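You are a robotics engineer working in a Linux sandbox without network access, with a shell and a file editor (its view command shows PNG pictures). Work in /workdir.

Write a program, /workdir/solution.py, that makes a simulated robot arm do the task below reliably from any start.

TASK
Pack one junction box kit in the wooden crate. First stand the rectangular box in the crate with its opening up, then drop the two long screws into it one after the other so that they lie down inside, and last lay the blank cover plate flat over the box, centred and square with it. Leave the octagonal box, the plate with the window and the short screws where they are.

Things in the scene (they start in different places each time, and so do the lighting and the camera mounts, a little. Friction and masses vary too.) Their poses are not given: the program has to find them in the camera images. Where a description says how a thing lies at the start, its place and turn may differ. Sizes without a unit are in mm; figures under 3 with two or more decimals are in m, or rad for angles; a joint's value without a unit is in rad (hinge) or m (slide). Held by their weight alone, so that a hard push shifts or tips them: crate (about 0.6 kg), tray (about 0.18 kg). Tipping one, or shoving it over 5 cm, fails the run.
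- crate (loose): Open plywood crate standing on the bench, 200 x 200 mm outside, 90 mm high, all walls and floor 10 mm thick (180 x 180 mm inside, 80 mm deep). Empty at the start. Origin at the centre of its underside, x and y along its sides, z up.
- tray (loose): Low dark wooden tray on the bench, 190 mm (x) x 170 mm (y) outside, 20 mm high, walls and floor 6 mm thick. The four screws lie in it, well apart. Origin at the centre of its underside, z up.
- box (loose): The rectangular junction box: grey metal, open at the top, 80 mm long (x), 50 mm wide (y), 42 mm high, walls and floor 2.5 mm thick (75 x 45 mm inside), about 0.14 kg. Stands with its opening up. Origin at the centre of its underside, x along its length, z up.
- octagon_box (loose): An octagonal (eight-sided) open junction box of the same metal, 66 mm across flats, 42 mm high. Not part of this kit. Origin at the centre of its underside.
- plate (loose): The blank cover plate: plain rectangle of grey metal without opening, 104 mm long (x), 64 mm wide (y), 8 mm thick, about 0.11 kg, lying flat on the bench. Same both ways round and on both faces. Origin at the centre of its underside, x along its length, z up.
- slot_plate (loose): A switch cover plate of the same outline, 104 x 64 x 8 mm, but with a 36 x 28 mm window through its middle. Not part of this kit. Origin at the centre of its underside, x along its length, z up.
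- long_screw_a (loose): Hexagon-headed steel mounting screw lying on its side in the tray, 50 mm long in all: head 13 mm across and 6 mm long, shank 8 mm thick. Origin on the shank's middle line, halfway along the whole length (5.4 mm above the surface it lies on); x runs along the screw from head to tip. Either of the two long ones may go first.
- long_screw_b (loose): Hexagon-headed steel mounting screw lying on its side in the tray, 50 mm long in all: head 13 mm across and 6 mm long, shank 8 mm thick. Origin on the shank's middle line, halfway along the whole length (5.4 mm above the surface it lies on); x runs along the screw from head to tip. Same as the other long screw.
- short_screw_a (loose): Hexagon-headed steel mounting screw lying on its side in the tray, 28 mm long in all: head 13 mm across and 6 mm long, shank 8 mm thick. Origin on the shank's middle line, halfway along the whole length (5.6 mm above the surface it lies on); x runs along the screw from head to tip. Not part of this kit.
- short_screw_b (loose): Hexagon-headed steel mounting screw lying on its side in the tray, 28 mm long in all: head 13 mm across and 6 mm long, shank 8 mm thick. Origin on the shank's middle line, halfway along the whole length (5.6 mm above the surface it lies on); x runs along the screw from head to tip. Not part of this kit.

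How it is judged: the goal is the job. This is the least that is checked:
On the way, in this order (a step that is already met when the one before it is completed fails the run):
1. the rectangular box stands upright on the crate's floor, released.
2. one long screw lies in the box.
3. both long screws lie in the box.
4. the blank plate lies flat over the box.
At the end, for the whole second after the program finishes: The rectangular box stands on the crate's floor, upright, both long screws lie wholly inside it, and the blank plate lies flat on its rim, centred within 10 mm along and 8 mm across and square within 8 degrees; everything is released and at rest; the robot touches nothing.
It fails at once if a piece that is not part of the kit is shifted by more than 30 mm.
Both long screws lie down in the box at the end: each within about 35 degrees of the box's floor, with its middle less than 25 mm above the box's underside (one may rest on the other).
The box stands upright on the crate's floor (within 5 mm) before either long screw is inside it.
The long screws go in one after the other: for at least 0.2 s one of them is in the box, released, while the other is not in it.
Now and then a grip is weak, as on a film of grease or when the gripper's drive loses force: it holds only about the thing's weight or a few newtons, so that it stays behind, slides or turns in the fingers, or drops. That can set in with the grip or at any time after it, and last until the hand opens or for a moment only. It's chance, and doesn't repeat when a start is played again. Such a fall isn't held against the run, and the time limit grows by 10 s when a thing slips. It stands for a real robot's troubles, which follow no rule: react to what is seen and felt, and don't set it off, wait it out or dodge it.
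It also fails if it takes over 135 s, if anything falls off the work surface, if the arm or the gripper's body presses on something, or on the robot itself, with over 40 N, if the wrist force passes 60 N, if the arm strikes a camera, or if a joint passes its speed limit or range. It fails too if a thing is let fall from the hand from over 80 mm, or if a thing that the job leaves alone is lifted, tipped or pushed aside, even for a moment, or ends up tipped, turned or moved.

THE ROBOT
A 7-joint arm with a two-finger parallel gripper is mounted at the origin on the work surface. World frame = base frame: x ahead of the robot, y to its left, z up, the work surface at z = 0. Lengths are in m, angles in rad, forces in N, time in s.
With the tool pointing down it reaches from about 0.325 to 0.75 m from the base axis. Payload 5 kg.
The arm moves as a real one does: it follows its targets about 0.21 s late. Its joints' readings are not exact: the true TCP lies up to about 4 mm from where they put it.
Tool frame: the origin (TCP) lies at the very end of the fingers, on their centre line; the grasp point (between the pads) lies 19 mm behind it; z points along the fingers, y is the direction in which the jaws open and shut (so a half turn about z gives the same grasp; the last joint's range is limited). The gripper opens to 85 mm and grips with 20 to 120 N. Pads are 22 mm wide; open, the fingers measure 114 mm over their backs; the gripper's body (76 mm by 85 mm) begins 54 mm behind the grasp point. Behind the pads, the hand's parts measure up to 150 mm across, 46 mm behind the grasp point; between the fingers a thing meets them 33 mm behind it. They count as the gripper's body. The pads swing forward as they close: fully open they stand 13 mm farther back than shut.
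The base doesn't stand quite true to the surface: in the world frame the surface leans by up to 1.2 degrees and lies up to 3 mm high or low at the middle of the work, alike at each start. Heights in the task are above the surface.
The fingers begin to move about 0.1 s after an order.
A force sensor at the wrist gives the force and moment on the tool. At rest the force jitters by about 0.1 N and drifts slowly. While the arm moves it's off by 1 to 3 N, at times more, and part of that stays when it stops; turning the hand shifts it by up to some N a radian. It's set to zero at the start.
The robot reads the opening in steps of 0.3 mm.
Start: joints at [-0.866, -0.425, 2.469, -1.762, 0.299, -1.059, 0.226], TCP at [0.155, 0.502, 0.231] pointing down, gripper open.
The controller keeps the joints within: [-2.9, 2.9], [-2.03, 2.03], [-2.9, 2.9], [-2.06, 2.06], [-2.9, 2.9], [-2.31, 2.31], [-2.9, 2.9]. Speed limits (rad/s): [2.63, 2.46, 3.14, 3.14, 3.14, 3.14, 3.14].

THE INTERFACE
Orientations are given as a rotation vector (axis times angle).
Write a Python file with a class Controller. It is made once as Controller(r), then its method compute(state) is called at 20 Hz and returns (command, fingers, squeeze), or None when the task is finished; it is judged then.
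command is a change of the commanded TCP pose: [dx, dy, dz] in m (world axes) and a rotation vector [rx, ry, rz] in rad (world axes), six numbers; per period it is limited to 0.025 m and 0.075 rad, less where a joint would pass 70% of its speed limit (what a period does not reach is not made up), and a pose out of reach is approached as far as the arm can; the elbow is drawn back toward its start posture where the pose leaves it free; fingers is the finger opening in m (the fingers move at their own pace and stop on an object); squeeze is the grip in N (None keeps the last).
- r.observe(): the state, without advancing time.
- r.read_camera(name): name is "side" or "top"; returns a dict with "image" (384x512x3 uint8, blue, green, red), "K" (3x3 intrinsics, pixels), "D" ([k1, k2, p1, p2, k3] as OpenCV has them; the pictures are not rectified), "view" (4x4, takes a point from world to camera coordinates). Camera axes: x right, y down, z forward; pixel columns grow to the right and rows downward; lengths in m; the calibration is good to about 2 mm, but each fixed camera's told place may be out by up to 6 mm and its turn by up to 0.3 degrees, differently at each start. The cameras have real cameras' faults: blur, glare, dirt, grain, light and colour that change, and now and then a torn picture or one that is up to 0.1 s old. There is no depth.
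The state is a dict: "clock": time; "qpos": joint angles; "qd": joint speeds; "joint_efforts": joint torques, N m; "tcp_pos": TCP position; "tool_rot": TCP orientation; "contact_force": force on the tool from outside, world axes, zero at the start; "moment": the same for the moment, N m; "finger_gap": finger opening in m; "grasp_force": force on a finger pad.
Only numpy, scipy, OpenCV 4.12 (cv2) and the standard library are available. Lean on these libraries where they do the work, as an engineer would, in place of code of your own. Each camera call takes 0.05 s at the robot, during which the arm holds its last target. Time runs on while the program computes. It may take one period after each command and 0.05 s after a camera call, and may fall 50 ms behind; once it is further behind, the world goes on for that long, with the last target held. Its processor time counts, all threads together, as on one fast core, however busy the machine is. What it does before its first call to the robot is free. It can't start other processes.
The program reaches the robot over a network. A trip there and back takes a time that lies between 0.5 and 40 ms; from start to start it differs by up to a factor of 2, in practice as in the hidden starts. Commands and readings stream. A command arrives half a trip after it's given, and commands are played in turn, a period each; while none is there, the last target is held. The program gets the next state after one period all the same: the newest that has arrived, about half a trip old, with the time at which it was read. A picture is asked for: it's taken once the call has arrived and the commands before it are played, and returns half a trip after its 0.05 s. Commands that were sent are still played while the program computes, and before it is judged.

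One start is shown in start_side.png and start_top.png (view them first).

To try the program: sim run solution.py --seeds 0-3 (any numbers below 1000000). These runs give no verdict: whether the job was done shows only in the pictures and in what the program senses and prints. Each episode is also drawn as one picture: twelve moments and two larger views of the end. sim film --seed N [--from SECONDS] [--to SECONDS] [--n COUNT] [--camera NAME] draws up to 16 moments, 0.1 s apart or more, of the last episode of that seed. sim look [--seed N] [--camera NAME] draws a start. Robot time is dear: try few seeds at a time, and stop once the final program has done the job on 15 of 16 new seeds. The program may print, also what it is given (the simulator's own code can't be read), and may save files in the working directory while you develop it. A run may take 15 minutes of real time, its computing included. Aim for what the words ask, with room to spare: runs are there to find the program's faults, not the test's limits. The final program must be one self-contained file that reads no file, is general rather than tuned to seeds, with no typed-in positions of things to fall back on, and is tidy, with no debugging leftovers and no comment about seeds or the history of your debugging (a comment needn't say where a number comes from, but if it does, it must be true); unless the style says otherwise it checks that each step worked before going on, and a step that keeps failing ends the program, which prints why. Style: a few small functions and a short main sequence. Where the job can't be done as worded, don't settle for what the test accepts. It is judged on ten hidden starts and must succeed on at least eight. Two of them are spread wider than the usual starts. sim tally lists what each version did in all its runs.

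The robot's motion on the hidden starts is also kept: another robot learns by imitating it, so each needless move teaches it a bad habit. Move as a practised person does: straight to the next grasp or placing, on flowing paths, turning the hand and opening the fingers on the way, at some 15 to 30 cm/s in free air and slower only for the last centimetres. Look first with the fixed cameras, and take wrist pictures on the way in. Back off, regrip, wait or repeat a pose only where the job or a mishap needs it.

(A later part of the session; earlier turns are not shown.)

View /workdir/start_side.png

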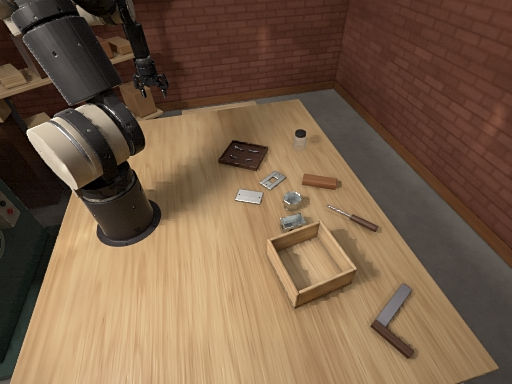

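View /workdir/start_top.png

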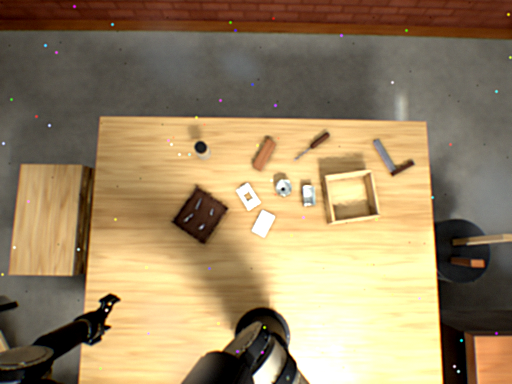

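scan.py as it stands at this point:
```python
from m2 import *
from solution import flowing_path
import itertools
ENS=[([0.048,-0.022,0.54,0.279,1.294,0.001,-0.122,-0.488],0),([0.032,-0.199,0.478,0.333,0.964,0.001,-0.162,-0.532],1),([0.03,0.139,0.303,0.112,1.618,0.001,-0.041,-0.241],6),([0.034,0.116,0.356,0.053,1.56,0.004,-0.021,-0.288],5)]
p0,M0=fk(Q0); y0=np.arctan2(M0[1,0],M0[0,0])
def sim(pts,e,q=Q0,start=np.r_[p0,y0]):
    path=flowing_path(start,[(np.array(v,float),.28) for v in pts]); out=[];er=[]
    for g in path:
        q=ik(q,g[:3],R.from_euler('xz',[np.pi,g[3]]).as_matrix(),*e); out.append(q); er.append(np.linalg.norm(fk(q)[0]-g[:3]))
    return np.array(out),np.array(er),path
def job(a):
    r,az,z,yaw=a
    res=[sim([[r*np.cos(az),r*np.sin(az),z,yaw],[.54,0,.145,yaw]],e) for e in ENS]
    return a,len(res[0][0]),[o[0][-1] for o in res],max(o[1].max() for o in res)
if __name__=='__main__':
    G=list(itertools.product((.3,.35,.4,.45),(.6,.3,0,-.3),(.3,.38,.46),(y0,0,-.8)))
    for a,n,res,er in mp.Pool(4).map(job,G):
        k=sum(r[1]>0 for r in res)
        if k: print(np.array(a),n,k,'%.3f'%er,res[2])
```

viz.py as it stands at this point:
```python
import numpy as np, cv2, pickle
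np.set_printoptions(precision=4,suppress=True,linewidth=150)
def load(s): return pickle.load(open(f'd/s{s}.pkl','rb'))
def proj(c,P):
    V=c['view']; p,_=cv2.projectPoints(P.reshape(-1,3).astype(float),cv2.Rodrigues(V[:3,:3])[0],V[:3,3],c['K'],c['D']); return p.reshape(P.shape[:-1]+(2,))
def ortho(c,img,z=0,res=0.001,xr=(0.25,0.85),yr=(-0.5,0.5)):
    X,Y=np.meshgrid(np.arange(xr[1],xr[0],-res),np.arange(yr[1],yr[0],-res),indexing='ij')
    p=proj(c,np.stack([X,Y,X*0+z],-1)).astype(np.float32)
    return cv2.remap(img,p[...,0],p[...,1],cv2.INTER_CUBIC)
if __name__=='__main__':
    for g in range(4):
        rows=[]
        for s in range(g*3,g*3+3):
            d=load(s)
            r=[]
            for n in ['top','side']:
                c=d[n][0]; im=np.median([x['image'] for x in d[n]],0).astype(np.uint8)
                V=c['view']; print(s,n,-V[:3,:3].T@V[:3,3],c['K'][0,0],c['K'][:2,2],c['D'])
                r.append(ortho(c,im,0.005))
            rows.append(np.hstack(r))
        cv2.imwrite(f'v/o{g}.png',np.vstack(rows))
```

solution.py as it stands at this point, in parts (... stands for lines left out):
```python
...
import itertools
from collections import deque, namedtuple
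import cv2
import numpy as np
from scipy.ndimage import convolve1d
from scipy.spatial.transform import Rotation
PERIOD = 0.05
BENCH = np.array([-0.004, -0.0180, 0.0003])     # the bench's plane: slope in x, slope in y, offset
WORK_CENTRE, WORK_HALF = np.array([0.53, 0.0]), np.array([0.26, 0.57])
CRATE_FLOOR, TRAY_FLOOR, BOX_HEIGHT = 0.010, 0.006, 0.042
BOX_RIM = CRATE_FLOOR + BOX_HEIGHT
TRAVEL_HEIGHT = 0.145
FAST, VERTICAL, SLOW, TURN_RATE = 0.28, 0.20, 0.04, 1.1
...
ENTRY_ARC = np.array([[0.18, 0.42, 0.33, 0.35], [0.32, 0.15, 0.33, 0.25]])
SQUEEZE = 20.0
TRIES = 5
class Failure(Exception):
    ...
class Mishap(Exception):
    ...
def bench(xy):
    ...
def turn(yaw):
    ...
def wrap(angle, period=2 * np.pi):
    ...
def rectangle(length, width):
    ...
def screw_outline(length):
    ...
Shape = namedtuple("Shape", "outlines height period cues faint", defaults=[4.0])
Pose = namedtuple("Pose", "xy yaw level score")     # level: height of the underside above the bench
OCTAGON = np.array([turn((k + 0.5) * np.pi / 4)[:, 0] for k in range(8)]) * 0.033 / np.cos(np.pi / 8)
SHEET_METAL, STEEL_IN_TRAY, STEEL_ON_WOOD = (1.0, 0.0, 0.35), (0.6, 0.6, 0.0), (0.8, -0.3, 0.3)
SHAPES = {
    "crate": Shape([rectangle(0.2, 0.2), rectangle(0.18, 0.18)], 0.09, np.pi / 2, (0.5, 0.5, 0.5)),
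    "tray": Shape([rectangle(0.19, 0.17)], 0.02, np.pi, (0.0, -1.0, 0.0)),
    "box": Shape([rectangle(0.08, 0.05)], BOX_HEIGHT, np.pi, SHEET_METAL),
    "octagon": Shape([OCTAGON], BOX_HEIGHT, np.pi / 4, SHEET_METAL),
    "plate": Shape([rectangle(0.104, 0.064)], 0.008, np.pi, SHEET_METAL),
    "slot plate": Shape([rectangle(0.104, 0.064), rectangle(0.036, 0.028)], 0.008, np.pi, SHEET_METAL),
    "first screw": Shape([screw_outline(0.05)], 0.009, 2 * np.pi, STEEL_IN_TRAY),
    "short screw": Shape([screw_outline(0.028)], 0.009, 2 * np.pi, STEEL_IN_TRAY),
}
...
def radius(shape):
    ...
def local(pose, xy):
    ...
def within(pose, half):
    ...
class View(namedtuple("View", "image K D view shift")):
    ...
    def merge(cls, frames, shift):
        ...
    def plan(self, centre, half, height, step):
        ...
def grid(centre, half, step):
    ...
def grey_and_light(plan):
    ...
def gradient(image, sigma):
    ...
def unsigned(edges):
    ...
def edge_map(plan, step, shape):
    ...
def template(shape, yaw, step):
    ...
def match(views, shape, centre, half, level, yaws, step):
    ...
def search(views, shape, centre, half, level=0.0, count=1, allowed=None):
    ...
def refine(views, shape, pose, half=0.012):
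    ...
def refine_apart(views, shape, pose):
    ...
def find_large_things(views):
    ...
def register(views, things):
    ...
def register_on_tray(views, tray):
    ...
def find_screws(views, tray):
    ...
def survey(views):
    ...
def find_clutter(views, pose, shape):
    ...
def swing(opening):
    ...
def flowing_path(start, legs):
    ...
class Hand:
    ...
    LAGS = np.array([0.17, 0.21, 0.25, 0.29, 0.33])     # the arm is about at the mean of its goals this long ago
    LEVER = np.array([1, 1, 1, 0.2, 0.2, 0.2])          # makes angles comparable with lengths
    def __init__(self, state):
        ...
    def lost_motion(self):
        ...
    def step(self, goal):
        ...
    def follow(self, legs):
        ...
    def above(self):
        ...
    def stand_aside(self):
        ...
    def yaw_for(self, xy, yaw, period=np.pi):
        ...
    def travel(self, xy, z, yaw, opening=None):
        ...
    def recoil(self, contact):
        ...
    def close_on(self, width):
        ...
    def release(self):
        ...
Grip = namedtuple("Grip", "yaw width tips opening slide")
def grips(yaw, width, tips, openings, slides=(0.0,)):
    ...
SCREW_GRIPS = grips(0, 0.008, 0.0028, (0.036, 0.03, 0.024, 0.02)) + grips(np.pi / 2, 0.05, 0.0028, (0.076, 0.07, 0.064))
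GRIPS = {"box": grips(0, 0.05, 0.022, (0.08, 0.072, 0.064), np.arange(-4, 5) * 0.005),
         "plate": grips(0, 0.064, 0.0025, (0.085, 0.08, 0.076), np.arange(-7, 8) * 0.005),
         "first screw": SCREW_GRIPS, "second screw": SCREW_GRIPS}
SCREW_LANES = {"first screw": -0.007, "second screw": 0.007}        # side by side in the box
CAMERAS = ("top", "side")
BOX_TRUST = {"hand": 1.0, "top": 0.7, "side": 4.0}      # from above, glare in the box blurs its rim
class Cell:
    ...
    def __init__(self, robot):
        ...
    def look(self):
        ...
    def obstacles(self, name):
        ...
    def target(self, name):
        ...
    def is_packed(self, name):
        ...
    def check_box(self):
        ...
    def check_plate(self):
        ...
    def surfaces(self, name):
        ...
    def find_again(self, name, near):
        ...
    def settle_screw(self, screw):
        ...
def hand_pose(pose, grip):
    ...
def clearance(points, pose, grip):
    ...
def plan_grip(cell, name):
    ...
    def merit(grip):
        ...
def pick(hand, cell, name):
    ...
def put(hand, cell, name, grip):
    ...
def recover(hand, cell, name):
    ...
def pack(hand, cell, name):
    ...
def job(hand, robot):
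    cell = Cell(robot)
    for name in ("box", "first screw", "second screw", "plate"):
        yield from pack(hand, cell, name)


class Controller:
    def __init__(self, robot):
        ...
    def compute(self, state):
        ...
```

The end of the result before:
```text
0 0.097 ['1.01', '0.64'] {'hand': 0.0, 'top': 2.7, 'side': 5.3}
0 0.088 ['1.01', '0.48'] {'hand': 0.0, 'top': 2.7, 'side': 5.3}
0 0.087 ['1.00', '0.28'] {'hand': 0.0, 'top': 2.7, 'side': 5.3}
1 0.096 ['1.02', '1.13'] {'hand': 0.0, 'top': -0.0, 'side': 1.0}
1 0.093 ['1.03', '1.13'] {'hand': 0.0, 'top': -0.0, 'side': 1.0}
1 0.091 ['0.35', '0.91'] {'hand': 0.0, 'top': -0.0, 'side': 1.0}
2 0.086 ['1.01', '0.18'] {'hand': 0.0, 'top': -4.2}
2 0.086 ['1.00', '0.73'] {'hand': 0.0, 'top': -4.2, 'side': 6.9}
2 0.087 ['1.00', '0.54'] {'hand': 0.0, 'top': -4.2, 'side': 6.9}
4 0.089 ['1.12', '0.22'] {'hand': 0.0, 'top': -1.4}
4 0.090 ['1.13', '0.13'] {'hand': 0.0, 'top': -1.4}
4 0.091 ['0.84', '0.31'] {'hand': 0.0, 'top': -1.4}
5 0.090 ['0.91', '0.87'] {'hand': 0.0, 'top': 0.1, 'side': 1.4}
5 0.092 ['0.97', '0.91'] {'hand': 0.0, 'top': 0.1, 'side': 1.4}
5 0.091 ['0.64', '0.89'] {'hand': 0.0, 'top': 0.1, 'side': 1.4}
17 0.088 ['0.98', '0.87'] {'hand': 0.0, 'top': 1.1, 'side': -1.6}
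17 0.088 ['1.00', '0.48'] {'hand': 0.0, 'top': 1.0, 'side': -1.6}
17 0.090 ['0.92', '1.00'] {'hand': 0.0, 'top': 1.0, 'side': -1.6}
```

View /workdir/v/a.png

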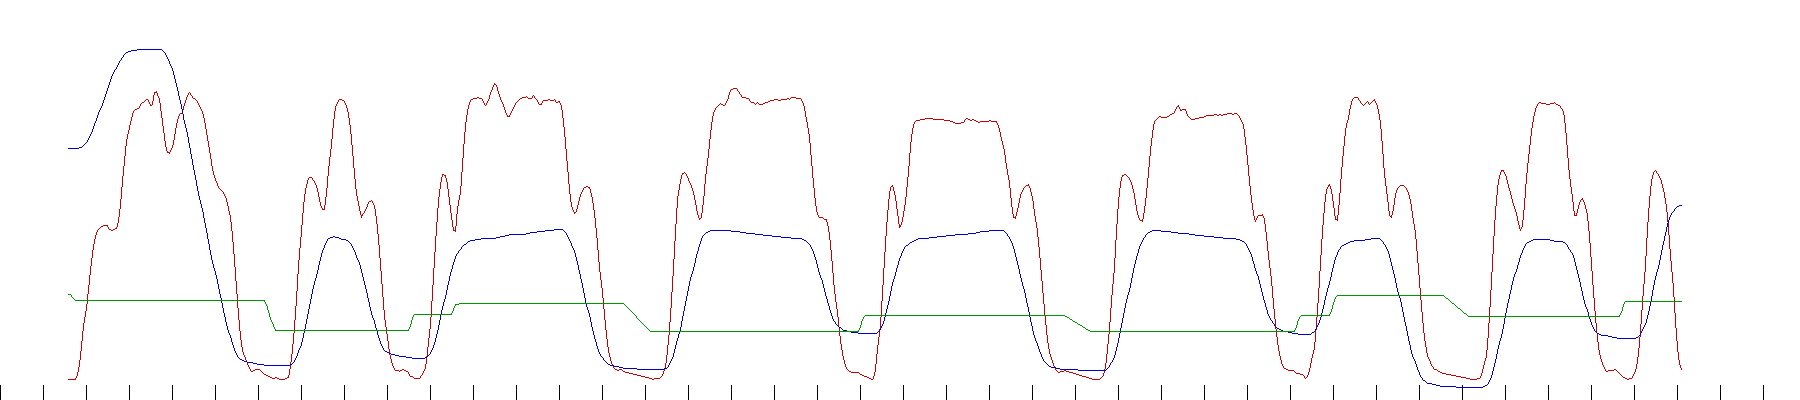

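```bash
cd /workdir && cat > reach.py <<'E'
from scan import *
from solution import ENTRY_ARC
def j(a):
    r,az,frm=a; xy=[r*np.cos(az),r*np.sin(az)]; out=[]
    for e in ENS[:3]:
        pts=[*ENTRY_ARC]+([[.5,frm,.145,0.]] if frm else [])+[[*xy,.145,az],[*xy,.01,az]]
        q,er,path=sim(pts,e); out.append((er.max()*1000,er[-1]*1000,q[-1][1]))
    return a,np.array(out)
G=list(itertools.product((.34,.37,.40,.74,.77),(-.9,-.4,0,.5),(0,.4,-.4)))
for a,o in mp.Pool(4).map(j,G): print(a,o[:,0].round(),o[:,1].round(),o[:,2].round(1))
E
python reach.py
```

```text
(0.34, -0.9, 0) [13. 18. 19.] [0. 0. 0.] [0.8 0.8 0.8]
(0.34, -0.9, 0.4) [5. 9. 6.] [0. 0. 0.] [0.8 0.8 0.8]
(0.34, -0.9, -0.4) [4. 8. 5.] [0. 0. 0.] [0.8 0.8 0.7]
(0.34, -0.4, 0) [10. 14. 15.] [0. 0. 0.] [0.8 0.8 0.7]
(0.34, -0.4, 0.4) [4. 4. 4.] [0. 0. 0.] [0.8 0.8 0.7]
(0.34, -0.4, -0.4) [11. 12. 11.] [0. 0. 0.] [0.8 0.8 0.7]
(0.34, 0, 0) [18. 16. 18.] [0. 0. 0.] [0.8 0.8 0.7]
(0.34, 0, 0.4) [6. 9. 7.] [0. 0. 0.] [0.8 0.8 0.7]
(0.34, 0, -0.4) [1. 3. 1.] [0. 0. 0.] [0.8 0.8 0.7]
(0.34, 0.5, 0) [43. 46. 48.] [0. 0. 0.] [0.8 0.8 0.7]
(0.34, 0.5, 0.4) [24. 28. 24.] [0. 0. 0.] [0.8 0.8 0.7]
(0.34, 0.5, -0.4) [0. 2. 1.] [0. 0. 0.] [0.8 0.8 0.7]
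(0.37, -0.9, 0) [ 9. 10. 11.] [0. 0. 0.] [0.7 0.7 0.7]
(0.37, -0.9, 0.4) [5. 6. 5.] [0. 0. 0.] [0.7 0.7 0.7]
(0.37, -0.9, -0.4) [2. 5. 3.] [0. 0. 0.] [0.7 0.7 0.7]
(0.37, -0.4, 0) [6. 5. 6.] [0. 0. 0.] [0.7 0.7 0.7]
(0.37, -0.4, 0.4) [1. 4. 1.] [0. 0. 0.] [0.7 0.7 0.7]
(0.37, -0.4, -0.4) [6. 9. 6.] [0. 0. 0.] [0.7 0.7 0.7]
(0.37, 0, 0) [10. 13. 15.] [0. 0. 0.] [0.7 0.7 0.7]
(0.37, 0, 0.4) [4. 4. 4.] [0. 0. 0.] [0.7 0.7 0.7]
(0.37, 0, -0.4) [0. 1. 0.] [0. 0. 0.] [0.7 0.7 0.7]
(0.37, 0.5, 0) [28. 30. 33.] [0. 0. 0.] [0.7 0.7 0.7]
(0.37, 0.5, 0.4) [21. 24. 21.] [0. 0. 0.] [0.7 0.7 0.7]
(0.37, 0.5, -0.4) [0. 1. 0.] [0. 0. 0.] [0.7 0.7 0.7]
(0.4, -0.9, 0) [8. 7. 8.] [0. 0. 0.] [0.7 0.7 0.7]
(0.4, -0.9, 0.4) [3. 4. 4.] [0. 0. 0.] [0.7 0.7 0.7]
(0.4, -0.9, -0.4) [0. 3. 1.] [0. 0. 0.] [0.7 0.7 0.7]
(0.4, -0.4, 0) [1. 4. 5.] [0. 0. 0.] [0.7 0.7 0.7]
(0.4, -0.4, 0.4) [0. 2. 0.] [0. 0. 0.] [0.7 0.7 0.7]
(0.4, -0.4, -0.4) [3. 5. 4.] [0. 0. 0.] [0.7 0.7 0.7]
(0.4, 0, 0) [4. 3. 4.] [0. 0. 0.] [0.7 0.7 0.7]
(0.4, 0, 0.4) [1. 2. 1.] [0. 0. 0.] [0.7 0.7 0.7]
(0.4, 0, -0.4) [0. 0. 0.] [0. 0. 0.] [0.7 0.7 0.7]
(0.4, 0.5, 0) [20. 19. 21.] [0. 0. 0.] [0.7 0.7 0.7]
(0.4, 0.5, 0.4) [17. 20. 17.] [0. 0. 0.] [0.7 0.7 0.7]
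(0.4, 0.5, -0.4) [0. 0. 0.] [0. 0. 0.] [0.7 0.7 0.7]
(0.74, -0.9, 0) [0. 0. 0.] [0. 0. 0.] [1.2 1.2 1.2]
(0.74, -0.9, 0.4) [0. 0. 0.] [0. 0. 0.] [1.2 1.2 1.2]
(0.74, -0.9, -0.4) [0. 0. 0.] [0. 0. 0.] [1.2 1.2 1.2]
(0.74, -0.4, 0) [0. 0. 0.] [0. 0. 0.] [1.2 1.2 1.2]
(0.74, -0.4, 0.4) [0. 0. 0.] [0. 0. 0.] [1.2 1.2 1.2]
(0.74, -0.4, -0.4) [0. 0. 0.] [0. 0. 0.] [1.2 1.2 1.2]
(0.74, 0, 0) [0. 0. 0.] [0. 0. 0.] [1.2 1.2 1.2]
(0.74, 0, 0.4) [0. 0. 0.] [0. 0. 0.] [1.2 1.2 1.2]
(0.74, 0, -0.4) [0. 0. 0.] [0. 0. 0.] [1.2 1.2 1.2]
(0.74, 0.5, 0) [0. 0. 0.] [0. 0. 0.] [1.2 1.2 1.2]
(0.74, 0.5, 0.4) [0. 0. 0.] [0. 0. 0.] [1.2 1.2 1.2]
(0.74, 0.5, -0.4) [0. 0. 0.] [0. 0. 0.] [1.2 1.2 1.2]
(0.77, -0.9, 0) [0. 0. 0.] [0. 0. 0.] [1.3 1.3 1.3]
(0.77, -0.9, 0.4) [0. 0. 0.] [0. 0. 0.] [1.3 1.3 1.3]
(0.77, -0.9, -0.4) [0. 0. 0.] [0. 0. 0.] [1.3 1.3 1.3]
(0.77, -0.4, 0) [0. 0. 0.] [0. 0. 0.] [1.3 1.3 1.3]
(0.77, -0.4, 0.4) [0. 0. 0.] [0. 0. 0.] [1.3 1.3 1.3]
(0.77, -0.4, -0.4) [0. 0. 0.] [0. 0. 0.] [1.3 1.3 1.3]
(0.77, 0, 0) [0. 0. 0.] [0. 0. 0.] [1.3 1.3 1.3]
(0.77, 0, 0.4) [0. 0. 0.] [0. 0. 0.] [1.3 1.3 1.3]
(0.77, 0, -0.4) [0. 0. 0.] [0. 0. 0.] [1.3 1.3 1.3]
(0.77, 0.5, 0) [0. 0. 0.] [0. 0. 0.] [1.3 1.3 1.3]
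(0.77, 0.5, 0.4) [0. 0. 0.] [0. 0. 0.] [1.3 1.3 1.3]
(0.77, 0.5, -0.4) [0. 0. 0.] [0. 0. 0.] [1.3 1.3 1.3]
```

```bash
cd /workdir && sed -n '1,20p;235,600p' solution.py; awk 'length>120{print FILENAME": "FNR": "length}' solution.py
```

```text
"""Pack a junction box kit: box into the crate, two long screws into the box, blank plate on top.

Things are found by matching their outlines against plan views made from both fixed cameras.
Lengths are in m and angles in rad. A hand pose is (x, y, z, yaw), fingers pointing down.
"""
import itertools
from collections import deque, namedtuple

import cv2
import numpy as np
from scipy.ndimage import convolve1d
from scipy.spatial.transform import Rotation

PERIOD = 0.05
BENCH = np.array([-0.004, -0.0180, 0.0003])     # the bench's plane: slope in x, slope in y, offset
WORK_CENTRE, WORK_HALF = np.array([0.53, 0.0]), np.array([0.26, 0.57])
CRATE_FLOOR, TRAY_FLOOR, BOX_HEIGHT = 0.010, 0.006, 0.042
BOX_RIM = CRATE_FLOOR + BOX_HEIGHT
TRAVEL_HEIGHT = 0.145
FAST, VERTICAL, SLOW, TURN_RATE = 0.28, 0.20, 0.04, 1.1
            "short screw": spots[c], "other short screw": spots[d]}


def survey(views):
    things = find_large_things(views)
    views = register(views, things)
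    things = {name: refine(views, SHAPES[name], pose, 0.01) for name, pose in things.items()}
    return views, things | find_screws(views, things["tray"])


def find_clutter(views, pose, shape):
    """Points around a thing where both cameras see something that is not the bench's colour."""
    half, step, greyer, redder = 0.1, 0.002, True, True
    for view in views:
        plan = view.plan(pose.xy, half, pose.level + 0.004, step)
        grey, blind = grey_and_light(plan)[0], plan.min(axis=2) > 245
        grey -= np.median(grey)
        greyer &= blind | (cv2.dilate(grey, None) > 0.13)
        redder &= blind | (grey < -0.15)
    places = grid(pose.xy, half, step)
    return places[(greyer | redder) & ~within(pose, shape.outlines[0].max(axis=0) + 0.011)(places)]


# ---------------------------------------------------------------- the hand

def swing(opening):
    """How far the fingertips stand back from the TCP at an opening."""
    return np.interp(opening, [0.01, 0.03, 0.05, 0.064, 0.076, 0.085], [0, 0.0004, 0.003, 0.006, 0.0094, 0.0126])


def flowing_path(start, legs):
    """Poses, one per period, along legs of (pose, speed), with corners and changes of speed smoothed."""
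    poses, times = [start], [0.0]
    for pose, speed in legs:
        change = pose - poses[-1]
        times.append(times[-1] + max(np.linalg.norm(change[:3]) / speed, abs(change[3]) / TURN_RATE, 1e-6))
        poses.append(pose)
    window = np.hanning(13)[1:-1]
    clock = np.arange(-4, times[-1] / PERIOD + 6) * PERIOD
    path = np.column_stack([np.interp(clock, times, axis) for axis in np.transpose(poses)])
    return convolve1d(path, window / window.sum(), axis=0, mode="nearest")


class Hand:
    """Motions are generators that yield one command per period."""
    LAGS = np.array([0.17, 0.21, 0.25, 0.29, 0.33])     # the arm is about at the mean of its goals this long ago
    LEVER = np.array([1, 1, 1, 0.2, 0.2, 0.2])          # makes angles comparable with lengths

    def __init__(self, state):
        self.state = state
        x_axis = Rotation.from_rotvec(state["tool_rot"]).apply([1, 0, 0])
        self.goal = np.append(state["tcp_pos"], np.arctan2(x_axis[1], x_axis[0]))
        self.goals = deque([(state["clock"], *self.goal)], maxlen=14)
        self.corrections = deque([np.zeros(6)], maxlen=5)
        self.forces = deque(maxlen=8)
        self.fingers = 0.085
        self.held_gap = None        # while something is held: the gap below which it is gone
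        self.lead_in = [(pose, FAST) for pose in ENTRY_ARC]

    def lost_motion(self):
        """What the arm has fallen short of its goals, as it does near a joint's limit."""
        times, *axes = np.transpose(self.goals)
        past = np.column_stack([np.interp(self.state["clock"] - self.LAGS, times, axis) for axis in axes])
        due, recent = past.mean(axis=0), past[1] - past[2]
        tool = Rotation.from_euler("xz", [np.pi, due[3]]) * Rotation.from_rotvec(self.state["tool_rot"]).inv()
        error = np.append(due[:3] - self.state["tcp_pos"], tool.as_rotvec()) - sum(self.corrections)
        doubt = np.abs(np.insert(recent, 3, [0, 0]))
        calm = np.ptp(axes[:3], axis=1).max() < 0.008
        doubt += (0.0003 if calm else 0.004) / self.LEVER
        return 0.25 * (error - np.clip(error, -doubt, doubt))

    def step(self, goal):
        self.corrections.append(self.lost_motion())
        command = np.insert(goal - self.goal, 3, [0, 0]) + self.corrections[-1]
        now = self.state["clock"]
        if now - self.goals[-1][0] > 1.5 * PERIOD:
            self.goals.append((now - PERIOD, *self.goal))
        self.goal = np.array(goal)
        self.goals.append((now, *goal))
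        self.forces.append(self.state["contact_force"][2])
        yield command, self.fingers, SQUEEZE
        if self.held_gap and self.state["finger_gap"] < self.held_gap:
            self.held_gap = None
            raise Mishap("it slipped from the fingers")

    def follow(self, legs):
        path = flowing_path(self.goal, legs)
        for goal in [*path, *[path[-1]] * 3]:
            yield from self.step(goal)

    def above(self):
        """The pose at travel height over the present one."""
        return np.array([*self.goal[:2], max(self.goal[2], bench(self.goal) + TRAVEL_HEIGHT), self.goal[3]])

    def stand_aside(self):
        """Rise and swing to the left, which clears both cameras' view of where the hand was."""
        bearing = np.arctan2(self.goal[1], self.goal[0])
        angle = min(0.55, 1.35 - bearing)
        aside = np.array([*turn(bearing + angle)[:, 0] * 0.48, 0.2, self.goal[3] + angle])
        yield from self.follow([(self.above(), VERTICAL), (aside, FAST)])

    def yaw_for(self, xy, yaw, period=np.pi):
        """Of the turns alike to `yaw`, the nearest one that keeps the last joint well within its range."""
        now = ENTRY_ARC[-1, 3] if self.lead_in else self.goal[3]
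        options = now + wrap(yaw - now, period) + period * np.arange(-2, 3)
        options = options[np.abs(options - np.arctan2(xy[1], xy[0]) - 0.2) < 2.0]
        return options[np.abs(options - now).argmin()]

    def travel(self, xy, z, yaw, opening=None):
        """Up, across and down to a height over the bench. Returns how far short of it a touch stopped the hand."""
        top, hover, end = bench(xy) + np.array([TRAVEL_HEIGHT, z + 0.012, z])
        legs, self.lead_in = self.lead_in or [(self.above(), VERTICAL)], []
        legs += [(np.array([*xy, height, yaw]), speed) for height, speed in ((top, FAST), (hover, VERTICAL), (end, SLOW))]
        path, patience = flowing_path(self.goal, legs), 20
        for count, goal in enumerate([*path, *[path[-1]] * 20]):
            if opening and goal[2] > top - 0.02:
                self.fingers = opening
            lowering = goal[2] <= self.goal[2] and np.hypot(*(goal[:2] - xy)) < 0.002
            while lowering and goal[2] < hover and patience and np.hypot(*(self.state["tcp_pos"][:2] - xy)) > 0.005:
                patience -= 1
                yield from self.step(self.goal)
            yield from self.step(goal)
            height = self.state["tcp_pos"][2]
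            if lowering and self.state["contact_force"][2] - np.median(self.forces) > 6.0:
                yield from self.recoil(height)
                return height - end
            if count > len(path) and height - end < 0.0012:
                break
        return 0.0

    def recoil(self, contact):
        """Take the load off a contact at once and come to rest just above it."""
        for above in (0.005, 0.005, 0.003, 0.003, 0.003, 0.003):
            yield from self.step(np.array([*self.goal[:2], contact + above, self.goal[3]]))

    def close_on(self, width):
        """Close the fingers on a thing of this width; returns whether the grip is firm."""
        self.fingers = 0.0
        for _ in range(16):
            before = self.state["finger_gap"]
            yield from self.step(self.goal)
            gap, force = self.state["finger_gap"], self.state["grasp_force"]
            if gap < width - 0.003 or force > SQUEEZE / 3 and abs(gap - before) < 0.0005:
                break
        if not -0.003 <= gap - width < 0.007:
            raise Mishap("the fingers did not close on it")
        self.held_gap = width - 0.004
        return force > SQUEEZE / 3

    def release(self):
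        self.held_gap, self.fingers = None, min(self.state["finger_gap"] + 0.016, 0.085)
        for _ in range(40):
            yield from self.step(self.goal)
            if self.state["finger_gap"] > self.fingers - 0.008 and self.state["grasp_force"] < 1.0:
                return
        raise Failure("the fingers do not open")


# ---------------------------------------------------------------- the job

# A way to hold a thing. yaw: of the hand against the thing; width: between the pads; tips: their height over
# its underside; opening: of the fingers on the way down; slide: of the hand from its centre, along the pads.
Grip = namedtuple("Grip", "yaw width tips opening slide")


def grips(yaw, width, tips, openings, slides=(0.0,)):
    return [Grip(yaw, width, tips, *choice) for choice in itertools.product(openings, slides)]


SCREW_GRIPS = grips(0, 0.008, 0.0028, (0.036, 0.03, 0.024, 0.02)) + grips(np.pi / 2, 0.05, 0.0028, (0.076, 0.07, 0.064))
GRIPS = {"box": grips(0, 0.05, 0.022, (0.08, 0.072, 0.064), np.arange(-4, 5) * 0.005),
         "plate": grips(0, 0.064, 0.0025, (0.085, 0.08, 0.076), np.arange(-7, 8) * 0.005),
         "first screw": SCREW_GRIPS, "second screw": SCREW_GRIPS}
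SCREW_LANES = {"first screw": -0.007, "second screw": 0.007}        # side by side in the box
CAMERAS = ("top", "side")
BOX_TRUST = {"hand": 1.0, "top": 0.7, "side": 4.0}      # from above, glare in the box blurs its rim


class Cell:
    """The cameras and what is known of the things."""

    def __init__(self, robot):
        self.robot = robot
        self.shifts = [np.zeros(2), np.zeros(2)]
        self.first_views, self.first_things = survey(self.look())
        self.shifts = [view.shift for view in self.first_views]
        self.things = dict(self.first_things)
        self.found_in = dict.fromkeys(self.things, self.first_views)
        self.box_poses = {}

    def look(self):
        frames = [[self.robot.read_camera(name) for name in CAMERAS] for _ in range(3)]
        return [View.merge(shots, shift) for shots, shift in zip(zip(*frames), self.shifts)]

    def obstacles(self, name):
        """Points (x, y, top) on everything but the named thing."""
        points = []
        for other in self.things.keys() - {name}:
            pose = self.things[other]
            for outline in [rectangle(0.178, 0.158)] * (other == "tray") + SHAPES[other].outlines:
                edge = np.linspace(outline, np.roll(outline, 1, axis=0), 20).reshape(-1, 2)
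                top = pose.level + SHAPES[other].height
                points.append(np.insert(edge @ turn(pose.yaw).T + pose.xy, 2, top, axis=1))
        if self.things[name].level == 0:
            clutter = find_clutter(self.found_in[name], self.things[name], SHAPES[name])
            points.append(np.insert(clutter, 2, 0.01, axis=1))
        return np.vstack(points)

    def target(self, name):
        box = self.things["box"]
        if name == "box":
            return self.things["crate"]._replace(level=CRATE_FLOOR)
        if name == "plate":
            return box._replace(level=BOX_RIM)
        return box._replace(xy=box.xy + turn(box.yaw)[:, 1] * SCREW_LANES[name])

    def is_packed(self, name):
        pose, box = self.things[name], self.things["box"]
        if name == "box":
            return pose.level == CRATE_FLOOR and within(self.things["crate"], 0.03)(pose.xy)
        if name == "plate":
            square = abs(wrap(pose.yaw - box.yaw, np.pi)) < 0.11
            return pose.level == BOX_RIM and square and within(box, [0.008, 0.01])(pose.xy)
        return within(box, [0.02, 0.015])(pose.xy)

    def check_box(self):
        """See that the box stands in the crate, and where along its length, which the grip leaves open."""
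        placed, missing = self.box_poses.setdefault("hand", self.things["box"]), 0
        crate = self.things["crate"]
        for camera, view, first in zip(CAMERAS, self.look(), self.first_views):
            # The crate's rim fades from the picture as far as the arm is in the way.
            rim, first_rim = (match([v], SHAPES["crate"], crate.xy, 0.006, 0, [crate.yaw], 0.003).max() for v in (view, first))
            seen = refine([view], SHAPES["box"], placed, 0.018)
            missing += rim > 0.85 * first_rim and seen.score < 0.7
            if rim > 0.5 * first_rim and seen.score > 1.2 and abs(local(placed, seen.xy)[1]) < 0.012:
                self.box_poses[camera] = max(seen, self.box_poses.get(camera, seen), key=lambda pose: pose.score)
        if missing == len(CAMERAS) and len(self.box_poses) == 1:
            raise Failure("the box is not seen standing in the crate")
        along = np.average([local(placed, pose.xy)[0] for pose in self.box_poses.values()],
                           weights=[BOX_TRUST[source] for source in self.box_poses])
        self.things["box"] = placed._replace(xy=placed.xy + turn(placed.yaw)[:, 0] * along)

    def check_plate(self):
        seen = [refine([view], SHAPES["plate"], self.things["plate"], 0.02) for view in self.look()]
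        self.things["plate"] = max(seen, key=lambda pose: pose.score)
        if self.things["plate"].score < 0.95 or not self.is_packed("plate"):
            raise Mishap("it is not seen to lie true on the box")

    def surfaces(self, name):
        """The levels on which a thing may have come to lie, each with a test for its extent."""
        crate, tray, box = (within(self.things[other], half) for other, half in
                            (("crate", 0.095), ("tray", [0.092, 0.082]), ("box", [0.04, 0.025])))
        levels = [(0.0, lambda xy: ~crate(xy) & ~tray(xy)), (TRAY_FLOOR, tray),
                  (CRATE_FLOOR, crate if name == "box" else lambda xy: crate(xy) & ~box(xy))]
        return levels + [(BOX_RIM, box)] * (name == "plate")

    def find_again(self, name, near):
        """A lost thing's pose, or None. Look-alikes that were there from the start are passed over."""
        views, first, found = self.look(), self.first_things[name], []
        for level, extent in self.surfaces(name):
            shape = SHAPES[name]._replace(faint=15.0)
            if name in SCREW_LANES and level != TRAY_FLOOR:
                shape = shape._replace(cues=STEEL_ON_WOOD)
            for spot in search(views, shape, near, 0.2, level, 5, extent):
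                if spot.score > 0.25:
                    pose = refine_apart(views, shape, spot)
                    stayed = np.hypot(*(pose.xy - first.xy)) < 0.02
                    if stayed or refine_apart(self.first_views, shape, pose).score < 0.7 * pose.score:
                        found.append(pose)
        self.found_in[name] = views
        best = max(found, key=lambda pose: pose.score, default=None)
        if best is None or best.score < 0.38 * first.score:
            return None
        return self.settle_screw(best) if name in SCREW_LANES else best

    def settle_screw(self, screw):
        """Raise a screw's level if it has come to rest on a plate, wholly or with one end."""
        line = screw.xy + np.outer([-0.02, 0, 0.02], turn(screw.yaw)[:, 0])
        on_plate = any(within(self.things[name], [0.052, 0.032])(line).any() for name in ("plate", "slot plate"))
        return screw._replace(level=SHAPES["plate"].height) if on_plate else screw


def hand_pose(pose, grip):
    """Where the hand is, in plan, when it holds a thing at a pose."""
    yaw = pose.yaw + grip.yaw
    return pose._replace(xy=pose.xy + turn(yaw)[:, 0] * grip.slide, yaw=yaw)


def clearance(points, pose, grip):
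    """Least distance from the open hand to the obstacles that rise above its fingertips."""
    rise, pad = points[:, 2] - pose.level - grip.tips, grip.opening / 2
    half_x = np.interp(rise, [0, 0.035, 0.06, 0.073], [0.011, 0.014, 0.02, 0.04])
    half_y = np.interp(rise, [0, 0.008, 0.03, 0.055], [pad + 0.008, pad + 0.0145, pad + 0.0145, 0.063 + pad / 3.5])
    gaps = np.abs(local(hand_pose(pose, grip), points[:, :2])) - np.column_stack([half_x, half_y])
    return gaps.max(axis=1)[rise > -0.002].min(initial=1.0)


def plan_grip(cell, name):
    """The grip with the most room on both sides of the fingers; where there is plenty, the plainest one."""
    pose, points = cell.things[name], cell.obstacles(name)

    def merit(grip):
        inside = (grip.opening - grip.width) / 2
        room = min(clearance(points, pose, grip), inside, 0.01)
        return room + 0.1 * (inside - abs(grip.slide)) - 0.001 * grip.yaw

    grip = max(GRIPS[name], key=merit)
    if clearance(points, pose, grip) < -0.008:
        raise Failure(f"there is no room to grip the {name}")
    return grip


def pick(hand, cell, name):
    """Grip a thing; returns the grip."""
    grip = plan_grip(cell, name)
    place = hand_pose(cell.things[name], grip)
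    yaw = hand.yaw_for(place.xy, place.yaw)
    if (yield from hand.travel(place.xy, place.level + grip.tips - swing(grip.width), yaw, grip.opening)) > 0.004:
        raise Mishap("a finger came down on something")
    if name != "box" and "side" not in cell.box_poses:      # look into the crate while the fingers close
        hand.fingers = 0.0
        yield from hand.step(hand.goal)
        cell.check_box()
    for _ in range(TRIES):
        if (yield from hand.close_on(grip.width)):
            return grip._replace(slide=grip.slide * np.cos(yaw - place.yaw))
        print(f"The {name}: the grip is weak, gripping again.")
        yield from hand.release()
    raise Failure(f"the grip on the {name} stays weak")


def put(hand, cell, name, grip):
    """Set a thing down. Screws are let go above the rim: the fingers are too thick to open in the box."""
    target = cell.target(name)
    yaw = hand.yaw_for(target.xy, target.yaw + grip.yaw, np.pi / 2 if name == "box" else np.pi)
    target = target._replace(yaw=yaw - grip.yaw)
    height = BOX_RIM + 0.003 if name in SCREW_LANES else target.level + 0.0015
    if (yield from hand.travel(hand_pose(target, grip).xy, height + grip.tips - swing(grip.width), yaw)) > 0.035:
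        raise Failure(f"something is in the way of the {name}")
    yield from hand.release()
    cell.things[name] = target
    if name == "plate":
        yield from hand.follow([(hand.above() + [0, 0, 0.04, 0], VERTICAL)])
        cell.check_plate()


def recover(hand, cell, name):
    """Let go, clear the view and find the thing again."""
    near = hand.state["tcp_pos"][:2]
    if hand.fingers == 0:
        yield from hand.release()
    for _ in range(2):
        yield from hand.stand_aside()
        pose = cell.find_again(name, near)
        if name in SCREW_LANES and within(cell.things["box"], 0.05)(near) and (pose is None or pose.score < 0.8):
            print(f"The {name} was lost over the box and is seen nowhere else: it fell in.")
            pose = cell.target(name)
        if pose is not None:
            cell.things[name] = pose
            return
    raise Failure(f"the {name} is lost, or does not lie flat")


def pack(hand, cell, name):
    for _ in range(TRIES):
        try:
solution.py: 347: 122
solution.py: 466: 127
```

```bash
cd /workdir && python - <<'E'
s=open('solution.py').read()
def rep(a,b):
    global s
    assert s.count(a)==1,(a,s.count(a))
    s=s.replace(a,b)
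a=s.index('        top, hover, end = bench(xy)'); b=s.index('    def recoil')
s=s[:a]+'''        top, hover, end = (np.array([*xy, bench(xy) + height, yaw]) for height in (TRAVEL_HEIGHT, z + 0.012, z))
        start, self.lead_in = self.lead_in or [(self.above(), VERTICAL)], []
        path = flowing_path(self.goal, [*start, (top, FAST), (hover, VERTICAL), (end, SLOW)])
        for count, goal in enumerate([*path, *[end] * 20]):
            if opening and goal[2] > top[2] - 0.02:
                self.fingers = opening
            overhead = np.hypot(*(goal[:2] - xy)) < 0.002
            if overhead and goal[2] < hover[2]:
                yield from self.line_up(xy)
            yield from self.step(goal)
            height = self.state["tcp_pos"][2]
            if overhead and self.state["contact_force"][2] - np.median(self.forces) > 6.0:
                yield from self.recoil(height)
                return height - end[2]
            if count > len(path) and height - end[2] < 0.0012:
                break
        return 0.0

    def line_up(self, xy):
        """Go no lower until the arm has caught up sideways."""
        for _ in range(40):
            if np.hypot(*(self.state["tcp_pos"][:2] - xy)) < 0.005:
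                return
            yield from self.step(self.goal)
        raise Failure("the arm does not reach its place")

'''+s[b:]
rep('''        crate = self.things["crate"]
        for camera, view, first in zip(CAMERAS, self.look(), self.first_views):
            # The crate's rim fades from the picture as far as the arm is in the way.
            rim, first_rim = (match([v], SHAPES["crate"], crate.xy, 0.006, 0, [crate.yaw], 0.003).max() for v in (view, first))
            seen = refine([view], SHAPES["box"], placed, 0.018)
            missing += rim > 0.85 * first_rim and seen.score < 0.7
            if rim > 0.5 * first_rim and seen.score''','''        for camera, view, first in zip(CAMERAS, self.look(), self.first_views):
            clear = self.crate_score(view) / self.crate_score(first)
            seen = refine([view], SHAPES["box"], placed, 0.018)
            missing += clear > 0.85 and seen.score < 0.7
            if clear > 0.5 and seen.score''')
rep('''    def check_box(self):''','''    def crate_score(self, view):
        """How well the crate's rim shows, which falls as the arm gets in the way."""
        crate = self.things["crate"]
        return max(match([view], SHAPES["crate"], crate.xy, 0.006, 0.0, [crate.yaw], 0.003).max(), 0.1)

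    def check_box(self):''')
rep('''SCREW_GRIPS = grips(0, 0.008, 0.0028, (0.036, 0.03, 0.024, 0.02)) + grips(np.pi / 2, 0.05, 0.0028, (0.076, 0.07, 0.064))''',
'''SCREW_GRIPS = (grips(0, 0.008, 0.0028, (0.036, 0.03, 0.024, 0.02))          # across the shank
               + grips(np.pi / 2, 0.05, 0.0028, (0.076, 0.07, 0.064)))      # end to end''')
rep("# the bench's plane: slope in x, slope in y, offset","# the bench's plane, found by touch: slopes in x and y, offset")
rep('''        self.box_poses = {}
''','''        self.box_poses = {}         # the box in the crate, according to the hand and to each camera
''')
rep('''        yield from pack(hand, cell, name)
''','''        yield from pack(hand, cell, name)
    along, across = 1000 * local(cell.things["box"], cell.things["plate"].xy)
    print(f"Packed. The plate is seen {along:.0f} mm along and {across:.0f} mm across from the box's centre.")
''')
open('solution.py','w').write(s)
E
awk 'length>120{print FILENAME": "FNR": "length}' solution.py; python -m pyflakes solution.py; sim film --help; sim film --seed 7 --from 66.5 --to 66.7 --n 1 --camera top
```

```text
usage: sim film [-h] [--seed SEED] [--from START] [--to STOP] [--n N]
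                [--camera CAMERA]

options:
  -h, --help       show this help message and exit
  --seed SEED
  --from START
  --to STOP
  --n N
  --camera CAMERA
picture: /workdir/pics/part_1_7.png
```

View /workdir/pics/part_1_7.png

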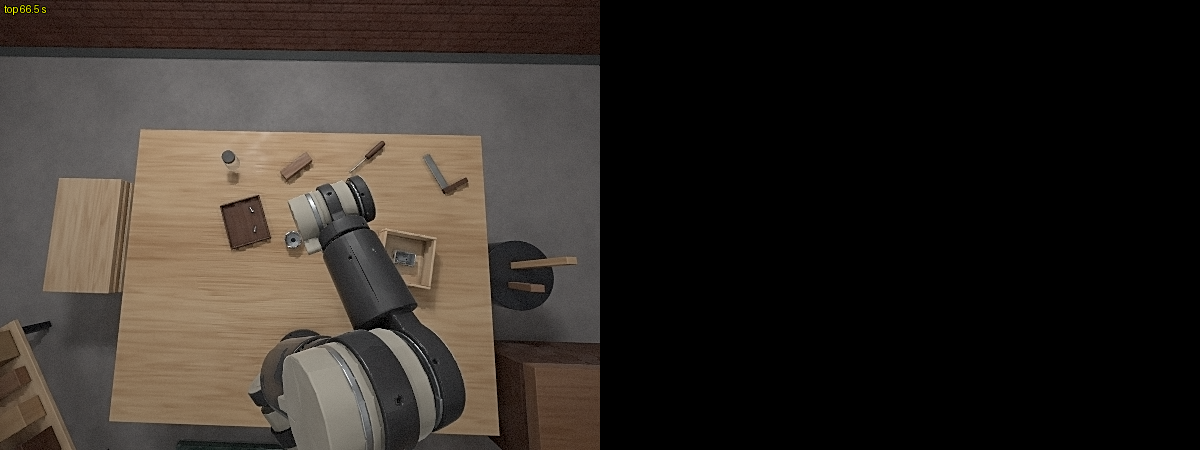

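```bash
cd /workdir && cat > val.py <<'E'
# crops of the crate (before and after the plate) and of the tray from the films of finished runs
import subprocess,sys,re
from solution import *
from viz import load
d=load(0)
def film(s,a,b,n,cam):
    o=subprocess.run(['sim','film','--seed',str(s),'--from','%.1f'%a,'--to','%.1f'%b,'--n',str(n),'--camera',cam],capture_output=True,text=True).stdout
    im=cv2.imread(re.search(r'/workdir\S+png',o).group(0))
    return [im[450*(k//2):450*(k//2+1),600*(k%2):600*(k%2+1)] for k in range(n)]
def view(im,cam):
    c=d[cam][0]; return View(cv2.resize(im,(512,384),interpolation=cv2.INTER_AREA).astype(np.float32),*(np.asarray(c[k],float) for k in ('K','D','view')),np.zeros(2))
def crop(im,v,xy,z,h):
    u=cv2.projectPoints(np.array([[*xy,z]]),cv2.Rodrigues(v.view[:3,:3])[0],v.view[:3,3],v.K,v.D)[0].ravel()*600/512
    c=cv2.resize(cv2.getRectSubPix(im,(h,h),tuple(u)),(225,225),interpolation=cv2.INTER_CUBIC).astype(np.float32)
    return np.clip(c*min(3,225/np.percentile(c,98)),0,255).astype(np.uint8)
rows=[]
for s in sys.argv[1:]:
    T=float(re.findall(r'seed %s: \w+.*?\(([\d.]+) s'%s,open('val.log').read())[-1]); row=[]
    for cam in ('top','side'):
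        first,last=film(s,0,T,2,cam); mid=film(s,T-7.5,T-4.5,4,cam)
        v=view(first,cam); cr=search([v],SHAPES['crate'],WORK_CENTRE,WORK_HALF+.05)[0]
        sc=[match([view(m,cam)],SHAPES['crate'],cr.xy,.006,0,[cr.yaw],.003).max() for m in mid]
        h=60 if cam=='top' or cr.xy[1]>0 else 90
        row+=[crop(mid[int(np.argmax(sc))],v,cr.xy,.04,h),crop(last,v,cr.xy,.04,h)]
        tr=search([v],SHAPES['tray'],WORK_CENTRE,WORK_HALF+.05)[0]
        row+=[crop(f,v,tr.xy,.01,int(80 if cam=='top' or tr.xy[1]>0 else 130)) for f in (first,last)]
    cv2.putText(row[0],s,(4,16),0,.6,(0,0,255),2); rows.append(np.hstack(row))
cv2.imwrite('v/a.png',np.vstack(rows))
E
sim run solution.py --seeds 100-103 | tee -a val.log; python val.py 100 101 102 103; sim tally | tail -2
```

View /workdir/v/a.png

```text
seed 100: ran (39.7 s, 1.23 s of it while the program computed)
  peaks (forces smoothed over 0.04 s; joint_speed as a share of its limit): {'wrist_N': 25.79, 'joint_speed': 0.42}
  printed:
    Packed. The plate is seen 3 mm along and 2 mm across from the box's centre.
seed 101: ran (43.53 s, 1.23 s of it while the program computed)
  peaks (forces smoothed over 0.04 s; joint_speed as a share of its limit): {'wrist_N': 26.36, 'joint_speed': 0.38}
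  printed:
    Packed. The plate is seen -2 mm along and 0 mm across from the box's centre.
seed 102: ran (53.67 s, 5.11 s of it while the program computed)
  peaks (forces smoothed over 0.04 s; joint_speed as a share of its limit): {'wrist_N': 24.07, 'joint_speed': 0.5}
  printed:
    The plate: it is not seen to lie true on the box.
    The plate: the fingers did not close on it.
    Stopped: there is no room to grip the plate.
seed 103: ran (48.68 s, 2.24 s of it while the program computed)
  peaks (forces smoothed over 0.04 s; joint_speed as a share of its limit): {'wrist_N': 25.22, 'joint_speed': 0.51}
  printed:
    The first screw: a finger came down on something.
    Packed. The plate is seen 6 mm along and 5 mm across from the box's centre.
seed 100 drawn, picture: /workdir/pics/film_54_100.png
seed 101 drawn, picture: /workdir/pics/film_54_101.png
seed 102 drawn, picture: /workdir/pics/film_54_102.png
seed 103 drawn, picture: /workdir/pics/film_54_103.png
4 run
version 16, dev.py: 1 runs, on seeds 7; peak wrist force 24 N, highest fall 65 mm, largest shift of a thing to be left alone 0 mm
version 17, solution.py as it stands: 4 runs, on seeds 100-103; peak wrist force 26 N, highest fall 30 mm, largest shift of a thing to be left alone 0 mm
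```

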